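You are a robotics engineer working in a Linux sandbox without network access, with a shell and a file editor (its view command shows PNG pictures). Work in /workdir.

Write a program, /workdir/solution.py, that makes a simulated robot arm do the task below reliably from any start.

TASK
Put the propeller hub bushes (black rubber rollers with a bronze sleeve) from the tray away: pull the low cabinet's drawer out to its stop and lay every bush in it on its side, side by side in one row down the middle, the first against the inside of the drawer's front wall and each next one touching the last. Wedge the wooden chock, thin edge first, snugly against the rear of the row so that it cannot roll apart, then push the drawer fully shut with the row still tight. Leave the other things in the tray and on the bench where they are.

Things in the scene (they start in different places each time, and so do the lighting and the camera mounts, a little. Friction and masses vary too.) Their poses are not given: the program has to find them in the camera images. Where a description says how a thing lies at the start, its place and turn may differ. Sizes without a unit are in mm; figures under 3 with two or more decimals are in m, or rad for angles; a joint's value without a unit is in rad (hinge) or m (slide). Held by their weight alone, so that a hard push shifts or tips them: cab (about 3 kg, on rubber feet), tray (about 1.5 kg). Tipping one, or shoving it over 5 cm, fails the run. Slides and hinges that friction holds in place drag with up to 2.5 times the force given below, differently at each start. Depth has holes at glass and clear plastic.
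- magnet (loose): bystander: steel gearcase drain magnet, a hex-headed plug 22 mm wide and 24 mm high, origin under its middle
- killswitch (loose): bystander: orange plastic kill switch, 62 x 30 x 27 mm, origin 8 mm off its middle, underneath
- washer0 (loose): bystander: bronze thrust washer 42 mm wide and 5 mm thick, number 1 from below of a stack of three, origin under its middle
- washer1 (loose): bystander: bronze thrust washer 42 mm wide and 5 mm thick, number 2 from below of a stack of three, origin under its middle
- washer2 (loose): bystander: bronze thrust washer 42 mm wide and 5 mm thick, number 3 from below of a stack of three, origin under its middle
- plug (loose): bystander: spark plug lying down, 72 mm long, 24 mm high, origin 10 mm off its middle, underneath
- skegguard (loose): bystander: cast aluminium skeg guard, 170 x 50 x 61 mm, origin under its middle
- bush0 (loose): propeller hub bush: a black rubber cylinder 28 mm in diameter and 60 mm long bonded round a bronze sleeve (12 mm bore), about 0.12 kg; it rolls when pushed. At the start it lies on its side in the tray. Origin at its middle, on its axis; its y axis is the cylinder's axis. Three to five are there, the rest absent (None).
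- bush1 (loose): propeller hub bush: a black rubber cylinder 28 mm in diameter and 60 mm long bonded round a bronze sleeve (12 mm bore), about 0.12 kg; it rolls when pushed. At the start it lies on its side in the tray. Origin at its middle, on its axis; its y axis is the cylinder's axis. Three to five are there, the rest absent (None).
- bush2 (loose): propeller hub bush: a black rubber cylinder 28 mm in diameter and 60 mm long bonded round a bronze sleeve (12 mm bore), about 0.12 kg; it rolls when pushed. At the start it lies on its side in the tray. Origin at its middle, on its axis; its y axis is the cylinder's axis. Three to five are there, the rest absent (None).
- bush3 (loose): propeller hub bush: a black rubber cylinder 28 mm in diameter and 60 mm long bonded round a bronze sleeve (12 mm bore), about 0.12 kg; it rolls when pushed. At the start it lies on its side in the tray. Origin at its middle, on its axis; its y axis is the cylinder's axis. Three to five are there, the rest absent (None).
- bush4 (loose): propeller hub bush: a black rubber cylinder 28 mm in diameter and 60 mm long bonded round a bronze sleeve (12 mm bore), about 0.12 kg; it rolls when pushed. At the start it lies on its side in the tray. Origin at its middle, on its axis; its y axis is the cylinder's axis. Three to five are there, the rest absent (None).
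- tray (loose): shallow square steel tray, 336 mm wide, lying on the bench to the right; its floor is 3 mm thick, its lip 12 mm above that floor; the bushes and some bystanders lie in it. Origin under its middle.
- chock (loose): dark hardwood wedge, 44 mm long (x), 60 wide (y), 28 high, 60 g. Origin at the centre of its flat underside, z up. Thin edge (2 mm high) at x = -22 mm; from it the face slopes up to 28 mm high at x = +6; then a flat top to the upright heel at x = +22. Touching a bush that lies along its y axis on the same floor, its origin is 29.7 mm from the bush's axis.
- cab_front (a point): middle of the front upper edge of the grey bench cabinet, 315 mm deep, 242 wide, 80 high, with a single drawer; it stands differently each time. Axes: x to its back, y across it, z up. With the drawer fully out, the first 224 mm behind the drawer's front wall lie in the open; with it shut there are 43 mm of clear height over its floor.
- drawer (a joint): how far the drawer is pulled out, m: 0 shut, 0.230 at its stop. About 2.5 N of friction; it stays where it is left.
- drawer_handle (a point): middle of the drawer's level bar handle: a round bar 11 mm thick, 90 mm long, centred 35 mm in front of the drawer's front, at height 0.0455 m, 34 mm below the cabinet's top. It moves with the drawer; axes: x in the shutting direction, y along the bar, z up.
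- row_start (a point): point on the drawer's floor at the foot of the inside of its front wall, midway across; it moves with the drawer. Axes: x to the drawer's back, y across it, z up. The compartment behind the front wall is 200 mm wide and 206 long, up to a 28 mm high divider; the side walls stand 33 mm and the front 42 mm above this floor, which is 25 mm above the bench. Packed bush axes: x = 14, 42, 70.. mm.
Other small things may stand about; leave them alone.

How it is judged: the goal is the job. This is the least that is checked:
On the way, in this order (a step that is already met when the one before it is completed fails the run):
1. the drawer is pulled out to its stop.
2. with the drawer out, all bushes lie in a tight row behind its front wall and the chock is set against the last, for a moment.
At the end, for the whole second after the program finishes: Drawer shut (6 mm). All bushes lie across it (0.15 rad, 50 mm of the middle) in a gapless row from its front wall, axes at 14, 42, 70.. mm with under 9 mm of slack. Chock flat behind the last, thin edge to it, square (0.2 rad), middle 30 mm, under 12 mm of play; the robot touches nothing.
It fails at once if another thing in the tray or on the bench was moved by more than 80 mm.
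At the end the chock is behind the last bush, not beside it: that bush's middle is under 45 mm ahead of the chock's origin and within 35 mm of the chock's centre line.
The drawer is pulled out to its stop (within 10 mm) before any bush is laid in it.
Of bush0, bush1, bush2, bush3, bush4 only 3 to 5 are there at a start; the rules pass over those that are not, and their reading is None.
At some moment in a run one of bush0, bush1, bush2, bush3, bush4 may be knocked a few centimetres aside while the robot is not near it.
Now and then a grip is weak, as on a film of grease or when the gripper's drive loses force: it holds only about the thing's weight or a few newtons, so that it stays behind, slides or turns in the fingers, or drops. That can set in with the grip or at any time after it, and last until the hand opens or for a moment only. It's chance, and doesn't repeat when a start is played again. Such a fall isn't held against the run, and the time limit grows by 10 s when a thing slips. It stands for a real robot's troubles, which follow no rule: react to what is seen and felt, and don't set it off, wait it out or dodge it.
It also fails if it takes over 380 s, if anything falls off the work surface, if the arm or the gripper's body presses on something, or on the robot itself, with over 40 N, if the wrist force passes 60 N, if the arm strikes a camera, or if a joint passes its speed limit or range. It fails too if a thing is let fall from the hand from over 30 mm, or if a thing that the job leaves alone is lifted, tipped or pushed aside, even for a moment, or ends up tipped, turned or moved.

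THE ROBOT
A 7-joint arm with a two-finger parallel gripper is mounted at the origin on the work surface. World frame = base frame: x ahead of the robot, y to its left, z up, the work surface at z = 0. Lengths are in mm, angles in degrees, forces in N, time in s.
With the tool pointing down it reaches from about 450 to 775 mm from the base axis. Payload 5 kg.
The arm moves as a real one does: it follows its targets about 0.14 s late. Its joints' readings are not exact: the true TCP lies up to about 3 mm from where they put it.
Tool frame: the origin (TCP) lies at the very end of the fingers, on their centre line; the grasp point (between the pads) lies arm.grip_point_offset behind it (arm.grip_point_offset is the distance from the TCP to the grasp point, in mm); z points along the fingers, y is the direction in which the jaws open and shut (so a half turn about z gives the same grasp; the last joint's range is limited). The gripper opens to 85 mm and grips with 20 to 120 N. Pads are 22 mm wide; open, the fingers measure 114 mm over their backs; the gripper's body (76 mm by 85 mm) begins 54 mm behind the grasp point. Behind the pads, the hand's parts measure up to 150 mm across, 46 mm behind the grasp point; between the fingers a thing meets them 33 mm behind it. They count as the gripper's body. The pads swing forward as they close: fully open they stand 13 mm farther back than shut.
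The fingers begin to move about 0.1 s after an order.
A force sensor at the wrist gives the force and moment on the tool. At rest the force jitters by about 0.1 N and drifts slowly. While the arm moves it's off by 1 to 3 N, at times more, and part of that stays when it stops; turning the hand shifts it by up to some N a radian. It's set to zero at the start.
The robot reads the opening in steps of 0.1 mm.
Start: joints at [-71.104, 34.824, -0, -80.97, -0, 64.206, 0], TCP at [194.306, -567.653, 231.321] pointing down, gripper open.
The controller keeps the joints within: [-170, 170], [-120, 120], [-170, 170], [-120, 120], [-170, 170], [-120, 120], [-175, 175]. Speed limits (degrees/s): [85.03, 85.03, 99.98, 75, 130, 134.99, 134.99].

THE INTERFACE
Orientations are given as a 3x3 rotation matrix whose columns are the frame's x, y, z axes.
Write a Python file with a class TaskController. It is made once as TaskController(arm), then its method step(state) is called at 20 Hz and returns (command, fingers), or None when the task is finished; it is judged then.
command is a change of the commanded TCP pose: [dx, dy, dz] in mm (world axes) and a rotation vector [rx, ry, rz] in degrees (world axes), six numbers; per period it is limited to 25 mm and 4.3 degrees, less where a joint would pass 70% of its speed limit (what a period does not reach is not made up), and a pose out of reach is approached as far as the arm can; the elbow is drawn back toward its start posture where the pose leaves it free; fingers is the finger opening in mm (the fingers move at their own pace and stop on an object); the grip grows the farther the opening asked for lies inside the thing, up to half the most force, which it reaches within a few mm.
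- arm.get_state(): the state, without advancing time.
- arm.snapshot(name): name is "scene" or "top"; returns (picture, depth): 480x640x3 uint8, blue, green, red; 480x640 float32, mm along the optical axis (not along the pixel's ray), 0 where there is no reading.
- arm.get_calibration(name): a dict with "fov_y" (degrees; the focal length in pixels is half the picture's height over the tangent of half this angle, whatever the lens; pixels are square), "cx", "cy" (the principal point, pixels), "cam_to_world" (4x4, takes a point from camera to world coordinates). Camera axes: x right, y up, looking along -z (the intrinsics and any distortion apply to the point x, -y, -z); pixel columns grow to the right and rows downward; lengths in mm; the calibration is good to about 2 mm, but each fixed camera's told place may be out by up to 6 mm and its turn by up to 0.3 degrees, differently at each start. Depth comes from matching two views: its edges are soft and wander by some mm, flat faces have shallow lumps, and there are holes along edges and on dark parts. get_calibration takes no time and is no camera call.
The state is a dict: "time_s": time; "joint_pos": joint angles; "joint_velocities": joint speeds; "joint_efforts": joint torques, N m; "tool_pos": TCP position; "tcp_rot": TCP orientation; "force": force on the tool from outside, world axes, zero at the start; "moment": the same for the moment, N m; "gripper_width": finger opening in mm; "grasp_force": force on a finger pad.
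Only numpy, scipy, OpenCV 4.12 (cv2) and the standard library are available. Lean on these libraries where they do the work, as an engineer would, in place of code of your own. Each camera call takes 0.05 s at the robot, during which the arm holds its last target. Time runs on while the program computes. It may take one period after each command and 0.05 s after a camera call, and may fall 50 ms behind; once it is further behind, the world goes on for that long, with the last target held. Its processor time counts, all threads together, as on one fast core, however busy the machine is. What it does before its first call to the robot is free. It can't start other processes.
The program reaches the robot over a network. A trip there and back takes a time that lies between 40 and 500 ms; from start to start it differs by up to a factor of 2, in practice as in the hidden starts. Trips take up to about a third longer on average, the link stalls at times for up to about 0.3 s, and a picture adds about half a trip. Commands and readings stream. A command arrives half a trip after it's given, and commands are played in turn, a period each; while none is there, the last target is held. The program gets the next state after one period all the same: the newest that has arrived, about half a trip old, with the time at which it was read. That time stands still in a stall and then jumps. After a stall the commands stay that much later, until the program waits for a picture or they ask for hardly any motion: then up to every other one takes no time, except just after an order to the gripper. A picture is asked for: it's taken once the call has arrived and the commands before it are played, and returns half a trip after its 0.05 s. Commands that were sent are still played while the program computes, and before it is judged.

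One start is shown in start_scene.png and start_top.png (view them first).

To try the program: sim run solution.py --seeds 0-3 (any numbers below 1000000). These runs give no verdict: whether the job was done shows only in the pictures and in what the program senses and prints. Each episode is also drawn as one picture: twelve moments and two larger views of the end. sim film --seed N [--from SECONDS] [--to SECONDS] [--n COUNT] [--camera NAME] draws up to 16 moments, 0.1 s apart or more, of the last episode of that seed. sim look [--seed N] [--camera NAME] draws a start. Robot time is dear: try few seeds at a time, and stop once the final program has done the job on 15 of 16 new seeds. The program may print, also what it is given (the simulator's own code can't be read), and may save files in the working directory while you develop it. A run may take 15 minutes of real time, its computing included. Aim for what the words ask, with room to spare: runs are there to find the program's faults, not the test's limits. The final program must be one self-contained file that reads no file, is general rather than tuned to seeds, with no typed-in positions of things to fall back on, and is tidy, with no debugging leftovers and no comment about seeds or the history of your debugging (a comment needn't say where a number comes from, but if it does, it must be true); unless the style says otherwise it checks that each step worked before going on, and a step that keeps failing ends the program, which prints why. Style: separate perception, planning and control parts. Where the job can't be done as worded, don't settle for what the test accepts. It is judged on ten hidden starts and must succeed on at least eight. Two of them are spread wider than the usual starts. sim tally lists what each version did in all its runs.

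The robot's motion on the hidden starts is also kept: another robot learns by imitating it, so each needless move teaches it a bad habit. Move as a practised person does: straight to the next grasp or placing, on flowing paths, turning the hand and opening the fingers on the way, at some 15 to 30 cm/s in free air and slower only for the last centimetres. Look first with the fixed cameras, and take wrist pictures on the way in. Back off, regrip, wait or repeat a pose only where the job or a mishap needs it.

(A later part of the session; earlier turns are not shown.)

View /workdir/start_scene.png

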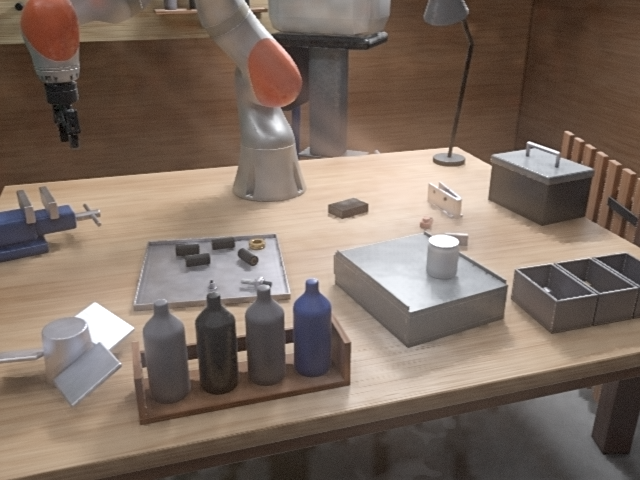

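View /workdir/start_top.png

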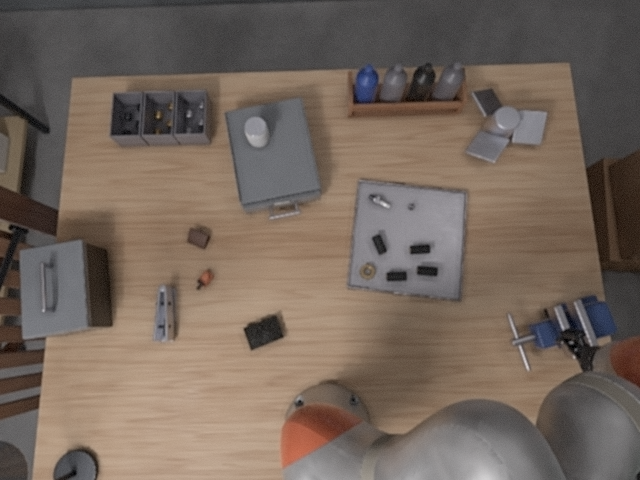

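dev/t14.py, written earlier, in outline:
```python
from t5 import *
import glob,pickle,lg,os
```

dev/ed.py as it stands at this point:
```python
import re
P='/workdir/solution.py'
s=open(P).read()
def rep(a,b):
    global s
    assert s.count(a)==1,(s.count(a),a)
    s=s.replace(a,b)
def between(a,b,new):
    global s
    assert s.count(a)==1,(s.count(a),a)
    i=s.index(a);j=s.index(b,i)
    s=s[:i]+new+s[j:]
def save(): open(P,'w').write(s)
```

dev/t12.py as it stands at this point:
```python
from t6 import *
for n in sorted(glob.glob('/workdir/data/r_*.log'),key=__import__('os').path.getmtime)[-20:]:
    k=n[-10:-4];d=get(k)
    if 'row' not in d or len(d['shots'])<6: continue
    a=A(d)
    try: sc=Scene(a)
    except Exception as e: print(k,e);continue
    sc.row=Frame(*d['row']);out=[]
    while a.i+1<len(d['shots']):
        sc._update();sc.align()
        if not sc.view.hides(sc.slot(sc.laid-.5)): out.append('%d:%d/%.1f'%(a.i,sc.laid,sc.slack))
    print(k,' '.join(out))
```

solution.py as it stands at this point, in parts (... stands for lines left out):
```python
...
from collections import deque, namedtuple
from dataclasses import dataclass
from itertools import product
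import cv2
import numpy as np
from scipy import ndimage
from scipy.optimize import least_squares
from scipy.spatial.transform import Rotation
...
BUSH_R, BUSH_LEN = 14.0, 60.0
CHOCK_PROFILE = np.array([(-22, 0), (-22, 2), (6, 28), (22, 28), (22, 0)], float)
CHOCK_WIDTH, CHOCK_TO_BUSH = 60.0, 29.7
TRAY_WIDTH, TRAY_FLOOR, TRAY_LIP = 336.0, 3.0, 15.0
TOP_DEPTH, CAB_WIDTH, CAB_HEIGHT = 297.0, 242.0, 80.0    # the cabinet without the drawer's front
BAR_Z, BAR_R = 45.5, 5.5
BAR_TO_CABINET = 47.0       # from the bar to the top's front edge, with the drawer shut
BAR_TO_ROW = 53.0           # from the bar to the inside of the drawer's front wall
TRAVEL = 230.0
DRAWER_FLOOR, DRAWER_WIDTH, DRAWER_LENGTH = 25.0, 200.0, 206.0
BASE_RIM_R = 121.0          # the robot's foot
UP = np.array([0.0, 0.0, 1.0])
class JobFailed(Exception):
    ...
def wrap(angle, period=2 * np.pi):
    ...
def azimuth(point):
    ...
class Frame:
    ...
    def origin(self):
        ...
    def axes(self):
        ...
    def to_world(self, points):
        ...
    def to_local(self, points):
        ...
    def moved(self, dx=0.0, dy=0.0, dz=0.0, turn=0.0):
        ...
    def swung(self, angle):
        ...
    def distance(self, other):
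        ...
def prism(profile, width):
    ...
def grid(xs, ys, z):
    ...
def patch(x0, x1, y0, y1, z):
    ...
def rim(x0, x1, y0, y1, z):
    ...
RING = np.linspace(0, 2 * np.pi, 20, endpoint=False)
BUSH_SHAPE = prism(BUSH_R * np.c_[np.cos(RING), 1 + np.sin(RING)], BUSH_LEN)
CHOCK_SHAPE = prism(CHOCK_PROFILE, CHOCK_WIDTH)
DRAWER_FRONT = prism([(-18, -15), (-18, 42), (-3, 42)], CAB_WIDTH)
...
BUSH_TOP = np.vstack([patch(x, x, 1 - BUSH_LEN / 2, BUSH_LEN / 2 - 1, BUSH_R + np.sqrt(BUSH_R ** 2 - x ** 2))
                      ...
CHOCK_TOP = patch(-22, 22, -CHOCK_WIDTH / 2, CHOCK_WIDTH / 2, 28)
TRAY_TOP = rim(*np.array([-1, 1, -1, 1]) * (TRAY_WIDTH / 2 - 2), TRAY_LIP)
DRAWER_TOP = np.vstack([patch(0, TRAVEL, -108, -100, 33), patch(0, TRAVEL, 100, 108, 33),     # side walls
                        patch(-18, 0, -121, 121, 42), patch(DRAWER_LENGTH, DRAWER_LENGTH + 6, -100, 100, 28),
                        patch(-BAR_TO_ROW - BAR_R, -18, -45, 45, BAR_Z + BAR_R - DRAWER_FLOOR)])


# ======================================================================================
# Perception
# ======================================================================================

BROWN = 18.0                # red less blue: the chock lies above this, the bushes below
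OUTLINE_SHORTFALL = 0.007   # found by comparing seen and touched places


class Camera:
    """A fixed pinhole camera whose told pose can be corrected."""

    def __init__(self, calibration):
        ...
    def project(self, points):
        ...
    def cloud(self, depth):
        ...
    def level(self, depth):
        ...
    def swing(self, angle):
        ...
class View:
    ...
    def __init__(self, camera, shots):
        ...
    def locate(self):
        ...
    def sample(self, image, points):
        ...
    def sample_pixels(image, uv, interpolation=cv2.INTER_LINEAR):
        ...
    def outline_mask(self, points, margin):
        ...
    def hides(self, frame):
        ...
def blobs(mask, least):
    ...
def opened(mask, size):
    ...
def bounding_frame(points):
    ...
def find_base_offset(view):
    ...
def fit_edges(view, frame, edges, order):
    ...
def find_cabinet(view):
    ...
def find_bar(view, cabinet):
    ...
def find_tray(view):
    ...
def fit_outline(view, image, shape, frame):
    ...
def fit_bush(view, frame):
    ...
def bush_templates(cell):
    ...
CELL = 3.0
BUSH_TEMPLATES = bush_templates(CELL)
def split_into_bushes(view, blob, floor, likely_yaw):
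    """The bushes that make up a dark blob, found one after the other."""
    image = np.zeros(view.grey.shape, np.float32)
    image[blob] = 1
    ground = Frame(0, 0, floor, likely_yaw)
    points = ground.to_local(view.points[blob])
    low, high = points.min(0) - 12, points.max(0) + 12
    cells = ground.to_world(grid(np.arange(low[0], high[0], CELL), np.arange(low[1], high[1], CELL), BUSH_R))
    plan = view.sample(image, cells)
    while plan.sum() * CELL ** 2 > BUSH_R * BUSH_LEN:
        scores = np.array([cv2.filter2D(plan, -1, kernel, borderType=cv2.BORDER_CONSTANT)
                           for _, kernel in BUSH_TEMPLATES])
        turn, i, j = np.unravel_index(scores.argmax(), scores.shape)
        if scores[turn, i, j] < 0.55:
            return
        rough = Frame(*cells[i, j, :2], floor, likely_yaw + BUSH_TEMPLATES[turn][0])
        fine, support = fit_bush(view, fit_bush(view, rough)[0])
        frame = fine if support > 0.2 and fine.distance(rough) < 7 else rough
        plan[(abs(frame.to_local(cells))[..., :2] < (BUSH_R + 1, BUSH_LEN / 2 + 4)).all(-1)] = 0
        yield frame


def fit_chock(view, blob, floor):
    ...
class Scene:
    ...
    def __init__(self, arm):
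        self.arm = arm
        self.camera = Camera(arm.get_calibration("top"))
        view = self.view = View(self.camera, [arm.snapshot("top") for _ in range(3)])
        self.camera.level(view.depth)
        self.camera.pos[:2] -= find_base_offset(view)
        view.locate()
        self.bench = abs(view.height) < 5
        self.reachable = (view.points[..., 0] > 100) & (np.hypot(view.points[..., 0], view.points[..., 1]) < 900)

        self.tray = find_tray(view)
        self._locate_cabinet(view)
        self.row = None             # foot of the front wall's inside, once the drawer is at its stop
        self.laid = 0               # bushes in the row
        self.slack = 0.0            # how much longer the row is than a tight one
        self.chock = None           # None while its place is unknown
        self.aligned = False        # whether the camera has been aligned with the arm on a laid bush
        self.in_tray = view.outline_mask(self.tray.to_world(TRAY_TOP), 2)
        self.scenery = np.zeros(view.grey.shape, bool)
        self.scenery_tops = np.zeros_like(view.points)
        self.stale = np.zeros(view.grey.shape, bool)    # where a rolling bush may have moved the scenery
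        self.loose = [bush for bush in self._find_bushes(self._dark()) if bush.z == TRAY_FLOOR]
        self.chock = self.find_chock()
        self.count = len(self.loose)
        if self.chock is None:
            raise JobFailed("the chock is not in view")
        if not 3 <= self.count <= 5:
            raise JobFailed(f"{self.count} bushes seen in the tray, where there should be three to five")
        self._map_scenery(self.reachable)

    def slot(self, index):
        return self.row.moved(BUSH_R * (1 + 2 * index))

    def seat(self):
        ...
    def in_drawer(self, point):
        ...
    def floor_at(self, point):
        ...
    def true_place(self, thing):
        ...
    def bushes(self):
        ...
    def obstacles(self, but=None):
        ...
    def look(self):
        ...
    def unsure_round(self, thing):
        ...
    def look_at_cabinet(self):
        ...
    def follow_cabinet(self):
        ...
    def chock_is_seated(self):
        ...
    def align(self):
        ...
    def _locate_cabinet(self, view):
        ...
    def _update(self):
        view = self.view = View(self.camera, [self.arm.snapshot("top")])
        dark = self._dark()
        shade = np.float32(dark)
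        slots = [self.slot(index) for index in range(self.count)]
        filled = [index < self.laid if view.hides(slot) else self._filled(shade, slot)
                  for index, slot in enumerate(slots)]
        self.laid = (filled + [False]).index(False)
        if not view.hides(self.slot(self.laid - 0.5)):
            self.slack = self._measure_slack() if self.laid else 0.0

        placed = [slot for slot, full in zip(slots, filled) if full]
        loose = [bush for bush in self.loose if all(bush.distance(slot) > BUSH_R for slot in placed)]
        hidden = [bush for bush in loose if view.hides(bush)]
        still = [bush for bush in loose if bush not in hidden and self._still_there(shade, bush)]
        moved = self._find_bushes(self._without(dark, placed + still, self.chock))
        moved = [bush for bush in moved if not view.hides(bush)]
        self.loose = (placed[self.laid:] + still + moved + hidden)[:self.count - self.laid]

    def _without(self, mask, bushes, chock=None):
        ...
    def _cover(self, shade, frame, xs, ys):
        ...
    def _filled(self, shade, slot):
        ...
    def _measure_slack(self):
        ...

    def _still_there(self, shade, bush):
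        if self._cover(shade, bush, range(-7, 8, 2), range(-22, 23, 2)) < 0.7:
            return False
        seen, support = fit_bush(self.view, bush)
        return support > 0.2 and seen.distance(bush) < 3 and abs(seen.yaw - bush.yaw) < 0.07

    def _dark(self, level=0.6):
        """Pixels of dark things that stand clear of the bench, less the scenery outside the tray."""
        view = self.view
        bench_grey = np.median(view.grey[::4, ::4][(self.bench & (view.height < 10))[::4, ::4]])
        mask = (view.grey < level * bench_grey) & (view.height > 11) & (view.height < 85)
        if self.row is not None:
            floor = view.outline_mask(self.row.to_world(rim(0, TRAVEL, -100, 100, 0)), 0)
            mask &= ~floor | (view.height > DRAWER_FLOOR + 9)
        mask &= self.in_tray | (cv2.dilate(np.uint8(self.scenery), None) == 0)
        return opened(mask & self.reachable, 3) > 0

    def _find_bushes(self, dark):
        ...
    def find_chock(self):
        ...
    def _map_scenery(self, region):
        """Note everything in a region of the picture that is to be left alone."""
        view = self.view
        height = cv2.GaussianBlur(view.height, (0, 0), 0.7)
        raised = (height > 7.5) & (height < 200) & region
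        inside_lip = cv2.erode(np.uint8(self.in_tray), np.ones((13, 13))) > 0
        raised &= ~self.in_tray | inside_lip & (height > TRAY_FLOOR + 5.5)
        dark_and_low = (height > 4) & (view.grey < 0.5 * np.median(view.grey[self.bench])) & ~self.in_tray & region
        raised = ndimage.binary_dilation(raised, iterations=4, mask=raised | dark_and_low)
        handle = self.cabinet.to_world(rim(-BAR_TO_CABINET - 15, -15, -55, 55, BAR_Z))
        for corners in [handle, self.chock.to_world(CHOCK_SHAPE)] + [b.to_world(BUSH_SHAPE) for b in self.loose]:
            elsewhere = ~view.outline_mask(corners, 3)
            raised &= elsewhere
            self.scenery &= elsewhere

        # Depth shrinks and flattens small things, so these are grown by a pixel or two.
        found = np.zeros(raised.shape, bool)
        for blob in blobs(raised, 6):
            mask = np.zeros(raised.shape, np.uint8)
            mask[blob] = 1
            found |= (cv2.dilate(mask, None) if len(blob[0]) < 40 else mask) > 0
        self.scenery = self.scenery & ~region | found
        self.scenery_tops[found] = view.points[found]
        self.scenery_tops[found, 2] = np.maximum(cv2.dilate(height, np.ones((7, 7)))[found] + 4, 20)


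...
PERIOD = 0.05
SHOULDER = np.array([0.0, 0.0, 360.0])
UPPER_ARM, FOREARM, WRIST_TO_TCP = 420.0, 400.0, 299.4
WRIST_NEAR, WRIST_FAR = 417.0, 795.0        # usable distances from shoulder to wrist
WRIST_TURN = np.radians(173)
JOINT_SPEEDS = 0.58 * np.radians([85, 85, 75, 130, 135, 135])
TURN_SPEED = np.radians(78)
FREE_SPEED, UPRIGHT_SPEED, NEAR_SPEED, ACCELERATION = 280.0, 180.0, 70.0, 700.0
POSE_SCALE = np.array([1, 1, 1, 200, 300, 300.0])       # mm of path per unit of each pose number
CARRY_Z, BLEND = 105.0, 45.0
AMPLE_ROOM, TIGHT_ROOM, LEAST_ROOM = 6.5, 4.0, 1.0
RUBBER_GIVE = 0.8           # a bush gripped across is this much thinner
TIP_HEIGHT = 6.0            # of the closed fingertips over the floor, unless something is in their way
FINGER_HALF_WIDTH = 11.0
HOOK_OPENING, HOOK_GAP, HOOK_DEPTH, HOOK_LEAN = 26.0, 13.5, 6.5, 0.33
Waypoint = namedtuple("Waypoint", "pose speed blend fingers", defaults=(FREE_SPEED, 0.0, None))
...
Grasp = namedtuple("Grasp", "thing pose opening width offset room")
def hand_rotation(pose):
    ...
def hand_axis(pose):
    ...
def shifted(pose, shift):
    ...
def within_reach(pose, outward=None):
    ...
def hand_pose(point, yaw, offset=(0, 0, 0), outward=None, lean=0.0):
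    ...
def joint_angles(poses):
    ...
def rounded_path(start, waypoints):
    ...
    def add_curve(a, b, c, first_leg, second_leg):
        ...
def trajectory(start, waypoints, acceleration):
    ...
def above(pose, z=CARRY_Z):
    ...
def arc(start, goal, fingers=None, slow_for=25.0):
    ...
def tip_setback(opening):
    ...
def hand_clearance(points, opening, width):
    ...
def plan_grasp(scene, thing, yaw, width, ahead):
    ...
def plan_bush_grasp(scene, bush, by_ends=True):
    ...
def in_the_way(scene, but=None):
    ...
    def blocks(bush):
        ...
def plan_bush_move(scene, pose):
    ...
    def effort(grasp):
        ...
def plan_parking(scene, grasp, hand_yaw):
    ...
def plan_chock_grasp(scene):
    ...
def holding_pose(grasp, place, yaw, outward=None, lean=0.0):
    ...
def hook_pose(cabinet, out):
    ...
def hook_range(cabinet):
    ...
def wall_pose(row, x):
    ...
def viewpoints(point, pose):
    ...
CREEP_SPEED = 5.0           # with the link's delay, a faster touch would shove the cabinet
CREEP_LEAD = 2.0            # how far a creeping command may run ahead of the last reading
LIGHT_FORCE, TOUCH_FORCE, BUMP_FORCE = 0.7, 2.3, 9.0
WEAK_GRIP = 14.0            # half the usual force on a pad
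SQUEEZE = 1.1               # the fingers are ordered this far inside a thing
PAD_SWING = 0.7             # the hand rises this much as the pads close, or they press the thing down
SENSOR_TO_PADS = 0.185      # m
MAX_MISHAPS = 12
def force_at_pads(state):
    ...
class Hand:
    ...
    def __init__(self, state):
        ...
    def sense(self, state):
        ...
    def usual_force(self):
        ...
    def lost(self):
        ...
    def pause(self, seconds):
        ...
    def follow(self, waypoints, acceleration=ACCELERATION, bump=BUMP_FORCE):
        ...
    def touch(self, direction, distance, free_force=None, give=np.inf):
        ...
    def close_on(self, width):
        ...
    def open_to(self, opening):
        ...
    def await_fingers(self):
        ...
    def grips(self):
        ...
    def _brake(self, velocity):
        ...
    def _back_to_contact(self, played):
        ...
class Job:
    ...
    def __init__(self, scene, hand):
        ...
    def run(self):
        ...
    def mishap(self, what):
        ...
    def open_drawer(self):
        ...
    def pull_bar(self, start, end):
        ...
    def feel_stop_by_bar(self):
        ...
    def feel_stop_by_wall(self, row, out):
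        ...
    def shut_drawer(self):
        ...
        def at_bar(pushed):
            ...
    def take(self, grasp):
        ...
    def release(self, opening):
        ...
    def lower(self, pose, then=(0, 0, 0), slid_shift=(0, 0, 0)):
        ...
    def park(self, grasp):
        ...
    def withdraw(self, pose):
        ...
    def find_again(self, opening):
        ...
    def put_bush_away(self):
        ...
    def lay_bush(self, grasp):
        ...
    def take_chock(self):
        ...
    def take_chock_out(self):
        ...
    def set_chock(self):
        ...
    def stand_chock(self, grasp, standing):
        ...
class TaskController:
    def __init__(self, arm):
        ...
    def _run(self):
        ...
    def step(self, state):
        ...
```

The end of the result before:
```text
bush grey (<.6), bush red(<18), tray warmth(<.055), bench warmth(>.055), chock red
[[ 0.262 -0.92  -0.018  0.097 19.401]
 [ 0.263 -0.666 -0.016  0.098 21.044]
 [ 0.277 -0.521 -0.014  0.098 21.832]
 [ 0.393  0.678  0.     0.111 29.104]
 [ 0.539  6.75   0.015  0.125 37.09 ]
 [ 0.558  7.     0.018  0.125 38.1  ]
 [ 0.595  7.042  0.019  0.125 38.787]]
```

```bash
cd /workdir/dev; cat > t18.py <<'EOF'
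from t14 import *
import collections
res=collections.defaultdict(list)
for i,(k,d) in enumerate(starts()):
    sc=Scene(A(d));ref=sc.loose;bg=np.median(sc.view.grey[sc.bench]);sc.scenery[:]=False;sc.chock=None
    for wash in (0,.15,.3):
        sc.view=View(sc.camera,[(p+wash*(bg-p.astype('f4')).clip(0),z) for p,z in d['top'][:1]])
        for lv in (.6,.7,.8):
            b=[x for x in sc._find_bushes(sc._dark(lv)) if x.z==TRAY_FLOOR]
            err=[min([x.distance(r) for x in b],default=99) for r in ref]
            res[wash,lv].append((sum(e>7 for e in err),len(b)-sum(e<=7 for e in err),max([e for e in err if e<=7],default=0)))
for k,v in res.items(): v=np.array(v);print(k,'missed in',(v[:,0]>0).sum(),'false in',(v[:,1]>0).sum(),'err',np.sort(v[:,2])[-3:].round(1))
EOF
python3 t18.py
```

```text
(0, 0.6) missed in 1 false in 1 err [1.6 2.  2.3]
(0, 0.7) missed in 2 false in 2 err [1.6 2.1 2.2]
(0, 0.8) missed in 2 false in 2 err [1.9 2.4 6.9]
(0.15, 0.6) missed in 0 false in 0 err [1.7 1.7 1.8]
(0.15, 0.7) missed in 1 false in 1 err [1.5 2.  2.1]
(0.15, 0.8) missed in 2 false in 2 err [1.7 1.9 6.9]
(0.3, 0.6) missed in 12 false in 0 err [1.4 1.5 1.5]
(0.3, 0.7) missed in 2 false in 2 err [1.5 1.5 1.8]
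(0.3, 0.8) missed in 2 false in 2 err [1.5 1.5 1.8]
```

```bash
cd /workdir/dev; cat > t19.py <<'EOF'
from t14 import *
ims=[]
for i,(k,d) in enumerate(starts()):
    sc=Scene(A(d));ref=sc.loose;sc.scenery[:]=False;sc.chock=None
    for j in range(3):
      v=sc.view=View(sc.camera,d['top'][j:j+1])
      for lv in (.6,.7):
        m=sc._dark(lv);b=[x for x in sc._find_bushes(m) if x.z==TRAY_FLOOR]
        bad=[r for r in ref if min([x.distance(r) for x in b],default=99)>4]+[x for x in b if min(x.distance(r) for r in ref)>4]
        if bad:
            print(i,j,lv,[(round(x.x),round(x.y),round(np.degrees(x.yaw)),round(fit_bush(v,x)[1],2)) for x in bad])
            im=d['top'][j][0].copy();im[m]=im[m]+(40,0,0);z=cv2.resize(im,None,fx=6,fy=6,interpolation=cv2.INTER_CUBIC)
            for x in b:draw(sc,v,x.to_world(BUSH_SHAPE),z,6,(0,255,0))
            u,w=sc.camera.project(bad[0].origin).astype(int)*6;ims.append(z[w-150:w+150,u-150:u+150])
while len(ims)%6: ims.append(ims[0]*0)
cv2.imwrite('../pics/a.png',np.vstack([np.hstack(ims[i:i+6]) for i in range(0,len(ims),6)]))
EOF
python3 t19.py
```

View /workdir/pics/a.png

```text
0 2 0.7 [(562, -371, 15, np.float64(0.76)), (567, -377, 19, np.float64(0.71))]
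3 0 0.6 [(464, -212, 73, np.float64(0.77)), (472, -213, 77, np.float64(0.47))]
3 0 0.7 [(464, -212, 73, np.float64(0.77)), (472, -213, 77, np.float64(0.47))]
3 2 0.7 [(464, -212, 73, np.float64(0.6)), (472, -214, 77, np.float64(0.55))]
12 0 0.7 [(615, -371, 28, np.float64(0.62)), (618, -378, 26, np.float64(0.55))]
21 2 0.7 [(586, -305, 46, np.float64(0.76)), (593, -307, 44, np.float64(0.69))]
37 2 0.7 [(621, -254, 76, np.float64(0.69)), (629, -258, 86, np.float64(0.62))]
```

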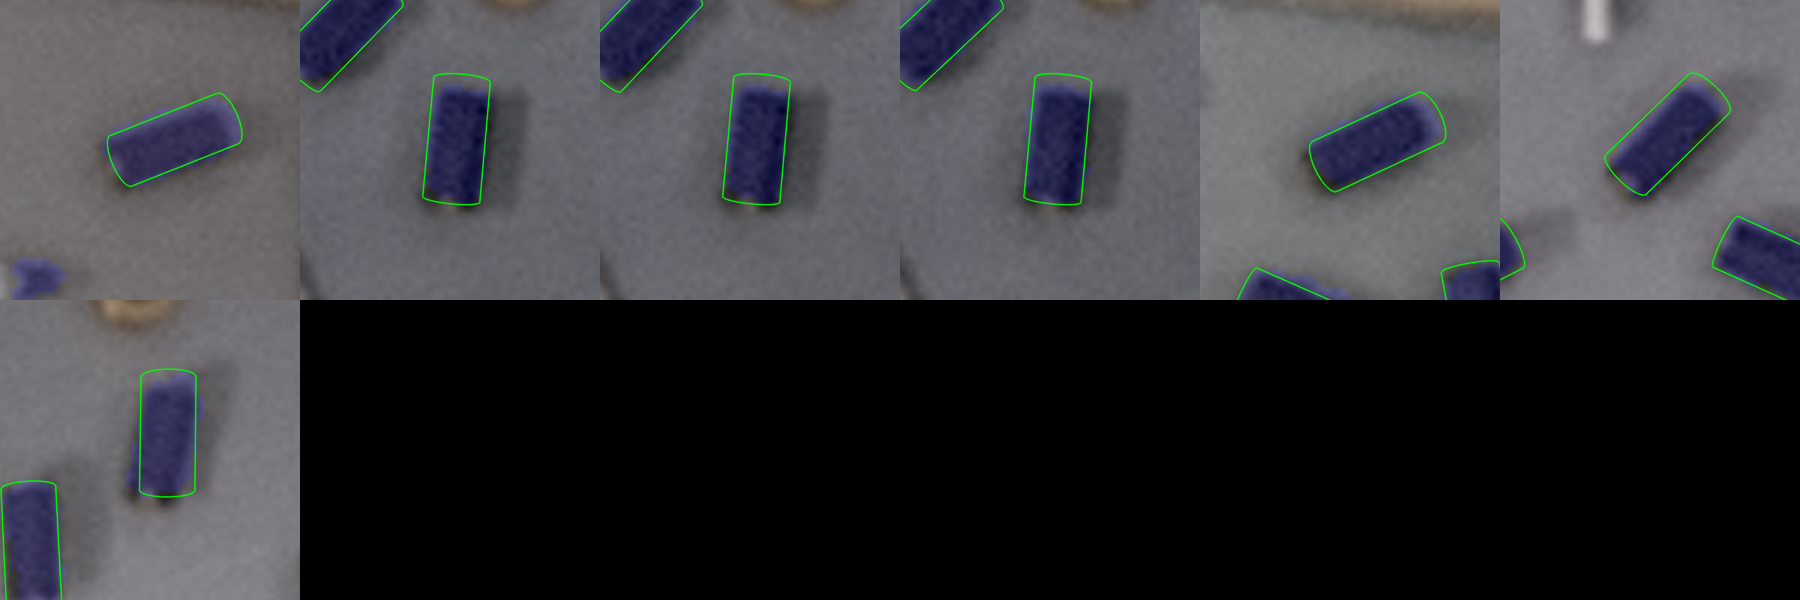

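```bash
cd /workdir/dev; cat > e27.py <<'EOF'
from ed import *
rep("frame = fine if support > 0.2 and fine.distance(rough) < 7 else rough","frame = fine if support > 0.2 and fine.distance(rough) < 4 + 16 * support else rough")
rep('''        self.loose = [bush for bush in self._find_bushes(self._dark()) if bush.z == TRAY_FLOOR]
''','''        self.loose = [bush for bush in self._find_bushes(self._dark(DARK_MOST)) if bush.z == TRAY_FLOOR]
''')
rep('''        self._map_scenery(self.reachable)
''','''        self._map_scenery(self.reachable)
        bodies = np.vstack([bush.to_world(grid(range(-9, 10, 2), range(-24, 25, 2), BUSH_R)) for bush in self.loose])
        shine = np.percentile(view.sample(view.grey, bodies), 90) / self._bench_grey()
        self.dark_level = np.clip(shine + 0.18, DARK_LEAST, DARK_MOST)
''')
rep("        dark = self._dark()\n","        dark = self._dark(self.dark_level)\n")
rep('''    def _dark(self, level=0.6):''','''    def _bench_grey(self):
        return np.median(self.view.grey[::4, ::4][(self.bench & (self.view.height < 10))[::4, ::4]])

    def _dark(self, level):''')
rep('''        bench_grey = np.median(view.grey[::4, ::4][(self.bench & (view.height < 10))[::4, ::4]])
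        mask = (view.grey < level * bench_grey)''','''        mask = (view.grey < level * self._bench_grey())''')
rep("0.5 * np.median(view.grey[self.bench]))","0.5 * self._bench_grey())")
rep('''OUTLINE_SHORTFALL = 0.007''','''DARK_LEAST, DARK_MOST = 0.6, 0.75       # range of the limit for a bush's brightness, as a share of the bench's
OUTLINE_SHORTFALL = 0.007''')
save()
EOF
python3 e27.py; python3 t18.py; cp t14.out t14.old; python3 t14.py > t14.out; python3 - <<'EOF'
a=[l.split() for l in open('t14.old')];b={l.split()[1]:l.split() for l in open('t14.out')}
print([(x,b[x[1]]) for x in a if x[1] in b and x[9:12]!=b[x[1]][9:12]], sum('FAIL' in x for x in b.values()),len(b))
EOF
sed -i 's/print(k,/print(k,"%.2f"%sc.dark_level,/' t12.py; python3 t12.py; cd ..; python3 -m pyflakes solution.py; awk 'length>120' solution.py
```

```text
(0, 0.6) missed in 0 false in 0 err [1.6 1.8 2.3]
(0, 0.7) missed in 0 false in 0 err [1.6 1.9 2.3]
(0, 0.8) missed in 0 false in 0 err [1.7 1.7 2.4]
(0.15, 0.6) missed in 0 false in 0 err [1.6 1.6 1.7]
(0.15, 0.7) missed in 0 false in 0 err [1.5 1.8 2.1]
(0.15, 0.8) missed in 0 false in 0 err [1.5 1.5 1.9]
(0.3, 0.6) missed in 12 false in 0 err [1.4 1.5 1.6]
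(0.3, 0.7) missed in 0 false in 0 err [1.5 1.5 1.6]
(0.3, 0.8) missed in 0 false in 0 err [1.5 1.5 1.6]
[(['30', '2168_734', 'cab', '753', '144', '9', 'out', '0.4', '230.0', '5', 'room', '6.4', '6.5', 'sup', '0.58', 'chock', '557', '373', '51', 'sup', '0.88'], ['30', '2168_734', 'cab', '753', '144', '9', 'out', '0.4', '230.0', '5', 'room', '6.5', '6.5', 'sup', '0.56', 'chock', '557', '373', '51', 'sup', '0.88']), (['33', '3049_890', 'cab', '644', '93', '15', 'out', '3.0', '230.0', '4', 'room', '6.4', '6.5', 'sup', '0.73', 'chock', '459', '386', '-158', 'sup', '1.00'], ['33', '3049_890', 'cab', '644', '93', '15', 'out', '3.0', '230.0', '4', 'room', '6.0', '6.5', 'sup', '0.77', 'chock', '459', '386', '-158', 'sup', '1.00'])] 0 72
802003 0.60 4:0/0.0 6:1/0.5 9:1/0.5 13:1/0.0 15:2/0.0 17:3/1.0 19:4/1.0 23:4/1.0 25:5/0.0 26:0/0.0 27:0/0.0 28:5/0.0 29:5/21.5
240891 0.60 4:0/0.0 6:0/0.0 7:0/0.0 11:2/1.5 13:3/2.5 14:3/0.0 15:3/0.0 16:3/6.0
243954 0.60 4:0/0.0 6:1/0.0 8:2/0.0 11:3/0.5 13:4/0.5 14:4/0.0 15:4/0.0
249800 0.64 5:0/0.0 7:1/10.0 9:2/2.5 11:3/2.0 13:4/0.5 15:5/3.0 16:5/0.0 17:5/0.0
237095 0.60 4:0/0.0 6:1/1.0 8:0/0.0 9:0/0.0 10:0/0.0 12:0/0.0 15:1/0.0 17:2/0.5 19:3/0.5 21:4/0.5 22:4/0.0 23:4/0.0
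289880 0.60 4:0/0.0 6:1/0.0 8:2/0.0 10:3/0.0 11:3/5.5 12:3/7.0
279716 0.60 4:0/0.0 6:1/0.0 8:2/0.0 10:3/0.0 11:3/0.0 12:3/0.0
270066 0.60 4:0/0.0 6:1/0.0 8:2/0.5 9:2/0.0 10:2/0.5 11:2/0.0 13:3/0.0 15:2/0.0 16:2/0.0 17:2/0.0 18:2/0.0 19:2/0.0 24:4/0.0 25:4/0.0 26:4/0.0
265179 0.60 4:0/0.0 6:1/1.5 8:2/1.0 10:3/15.0 13:2/3.5 14:2/3.5 15:2/3.5 18:3/3.0 20:4/2.5 22:5/2.0 23:5/0.0 24:5/0.0 25:5/0.0
186403 0.60 4:0/0.0 6:1/0.0 8:2/0.0 10:3/0.0 11:3/0.0 12:3/0.0
186216 0.60 4:0/0.0 11:3/0.0 12:3/0.0
210574 0.60 4:0/0.0 7:1/0.0 10:1/0.0 12:2/0.0 14:3/0.0 15:3/0.0 16:3/0.0
834079 0.60 4:0/0.0 6:1/1.5 8:2/8.5 10:3/0.5 11:3/5.0 12:3/5.5
811211 0.60 4:0/0.0 6:1/0.0 8:0/0.0 9:0/0.0 10:0/0.0 15:2/0.0 17:3/0.0 18:3/0.0 19:3/0.0
852761 0.60 4:0/0.0 7:1/0.0 9:2/0.0 11:3/0.0 13:4/0.0 14:4/0.0 15:4/5.0 16:4/0.0 17:4/0.0
454955 0.60 4:0/0.0 6:1/0.0 8:2/0.0 10:3/0.0 12:3/0.0 13:3/0.0 14:3/0.0
452185 0.60 4:0/0.0 6:1/0.5 8:2/0.0 10:3/0.0 11:3/0.0 12:3/0.0
449108 0.60 4:0/0.0 7:1/0.0 9:2/0.0 11:3/0.5 13:4/0.0 14:4/0.0 15:4/0.0
456544 0.60 4:0/0.0 7:0/0.0 9:1/0.0 12:1/0.0 14:2/1.0 16:3/1.0 18:4/0.5 19:4/0.0 20:4/0.0
```

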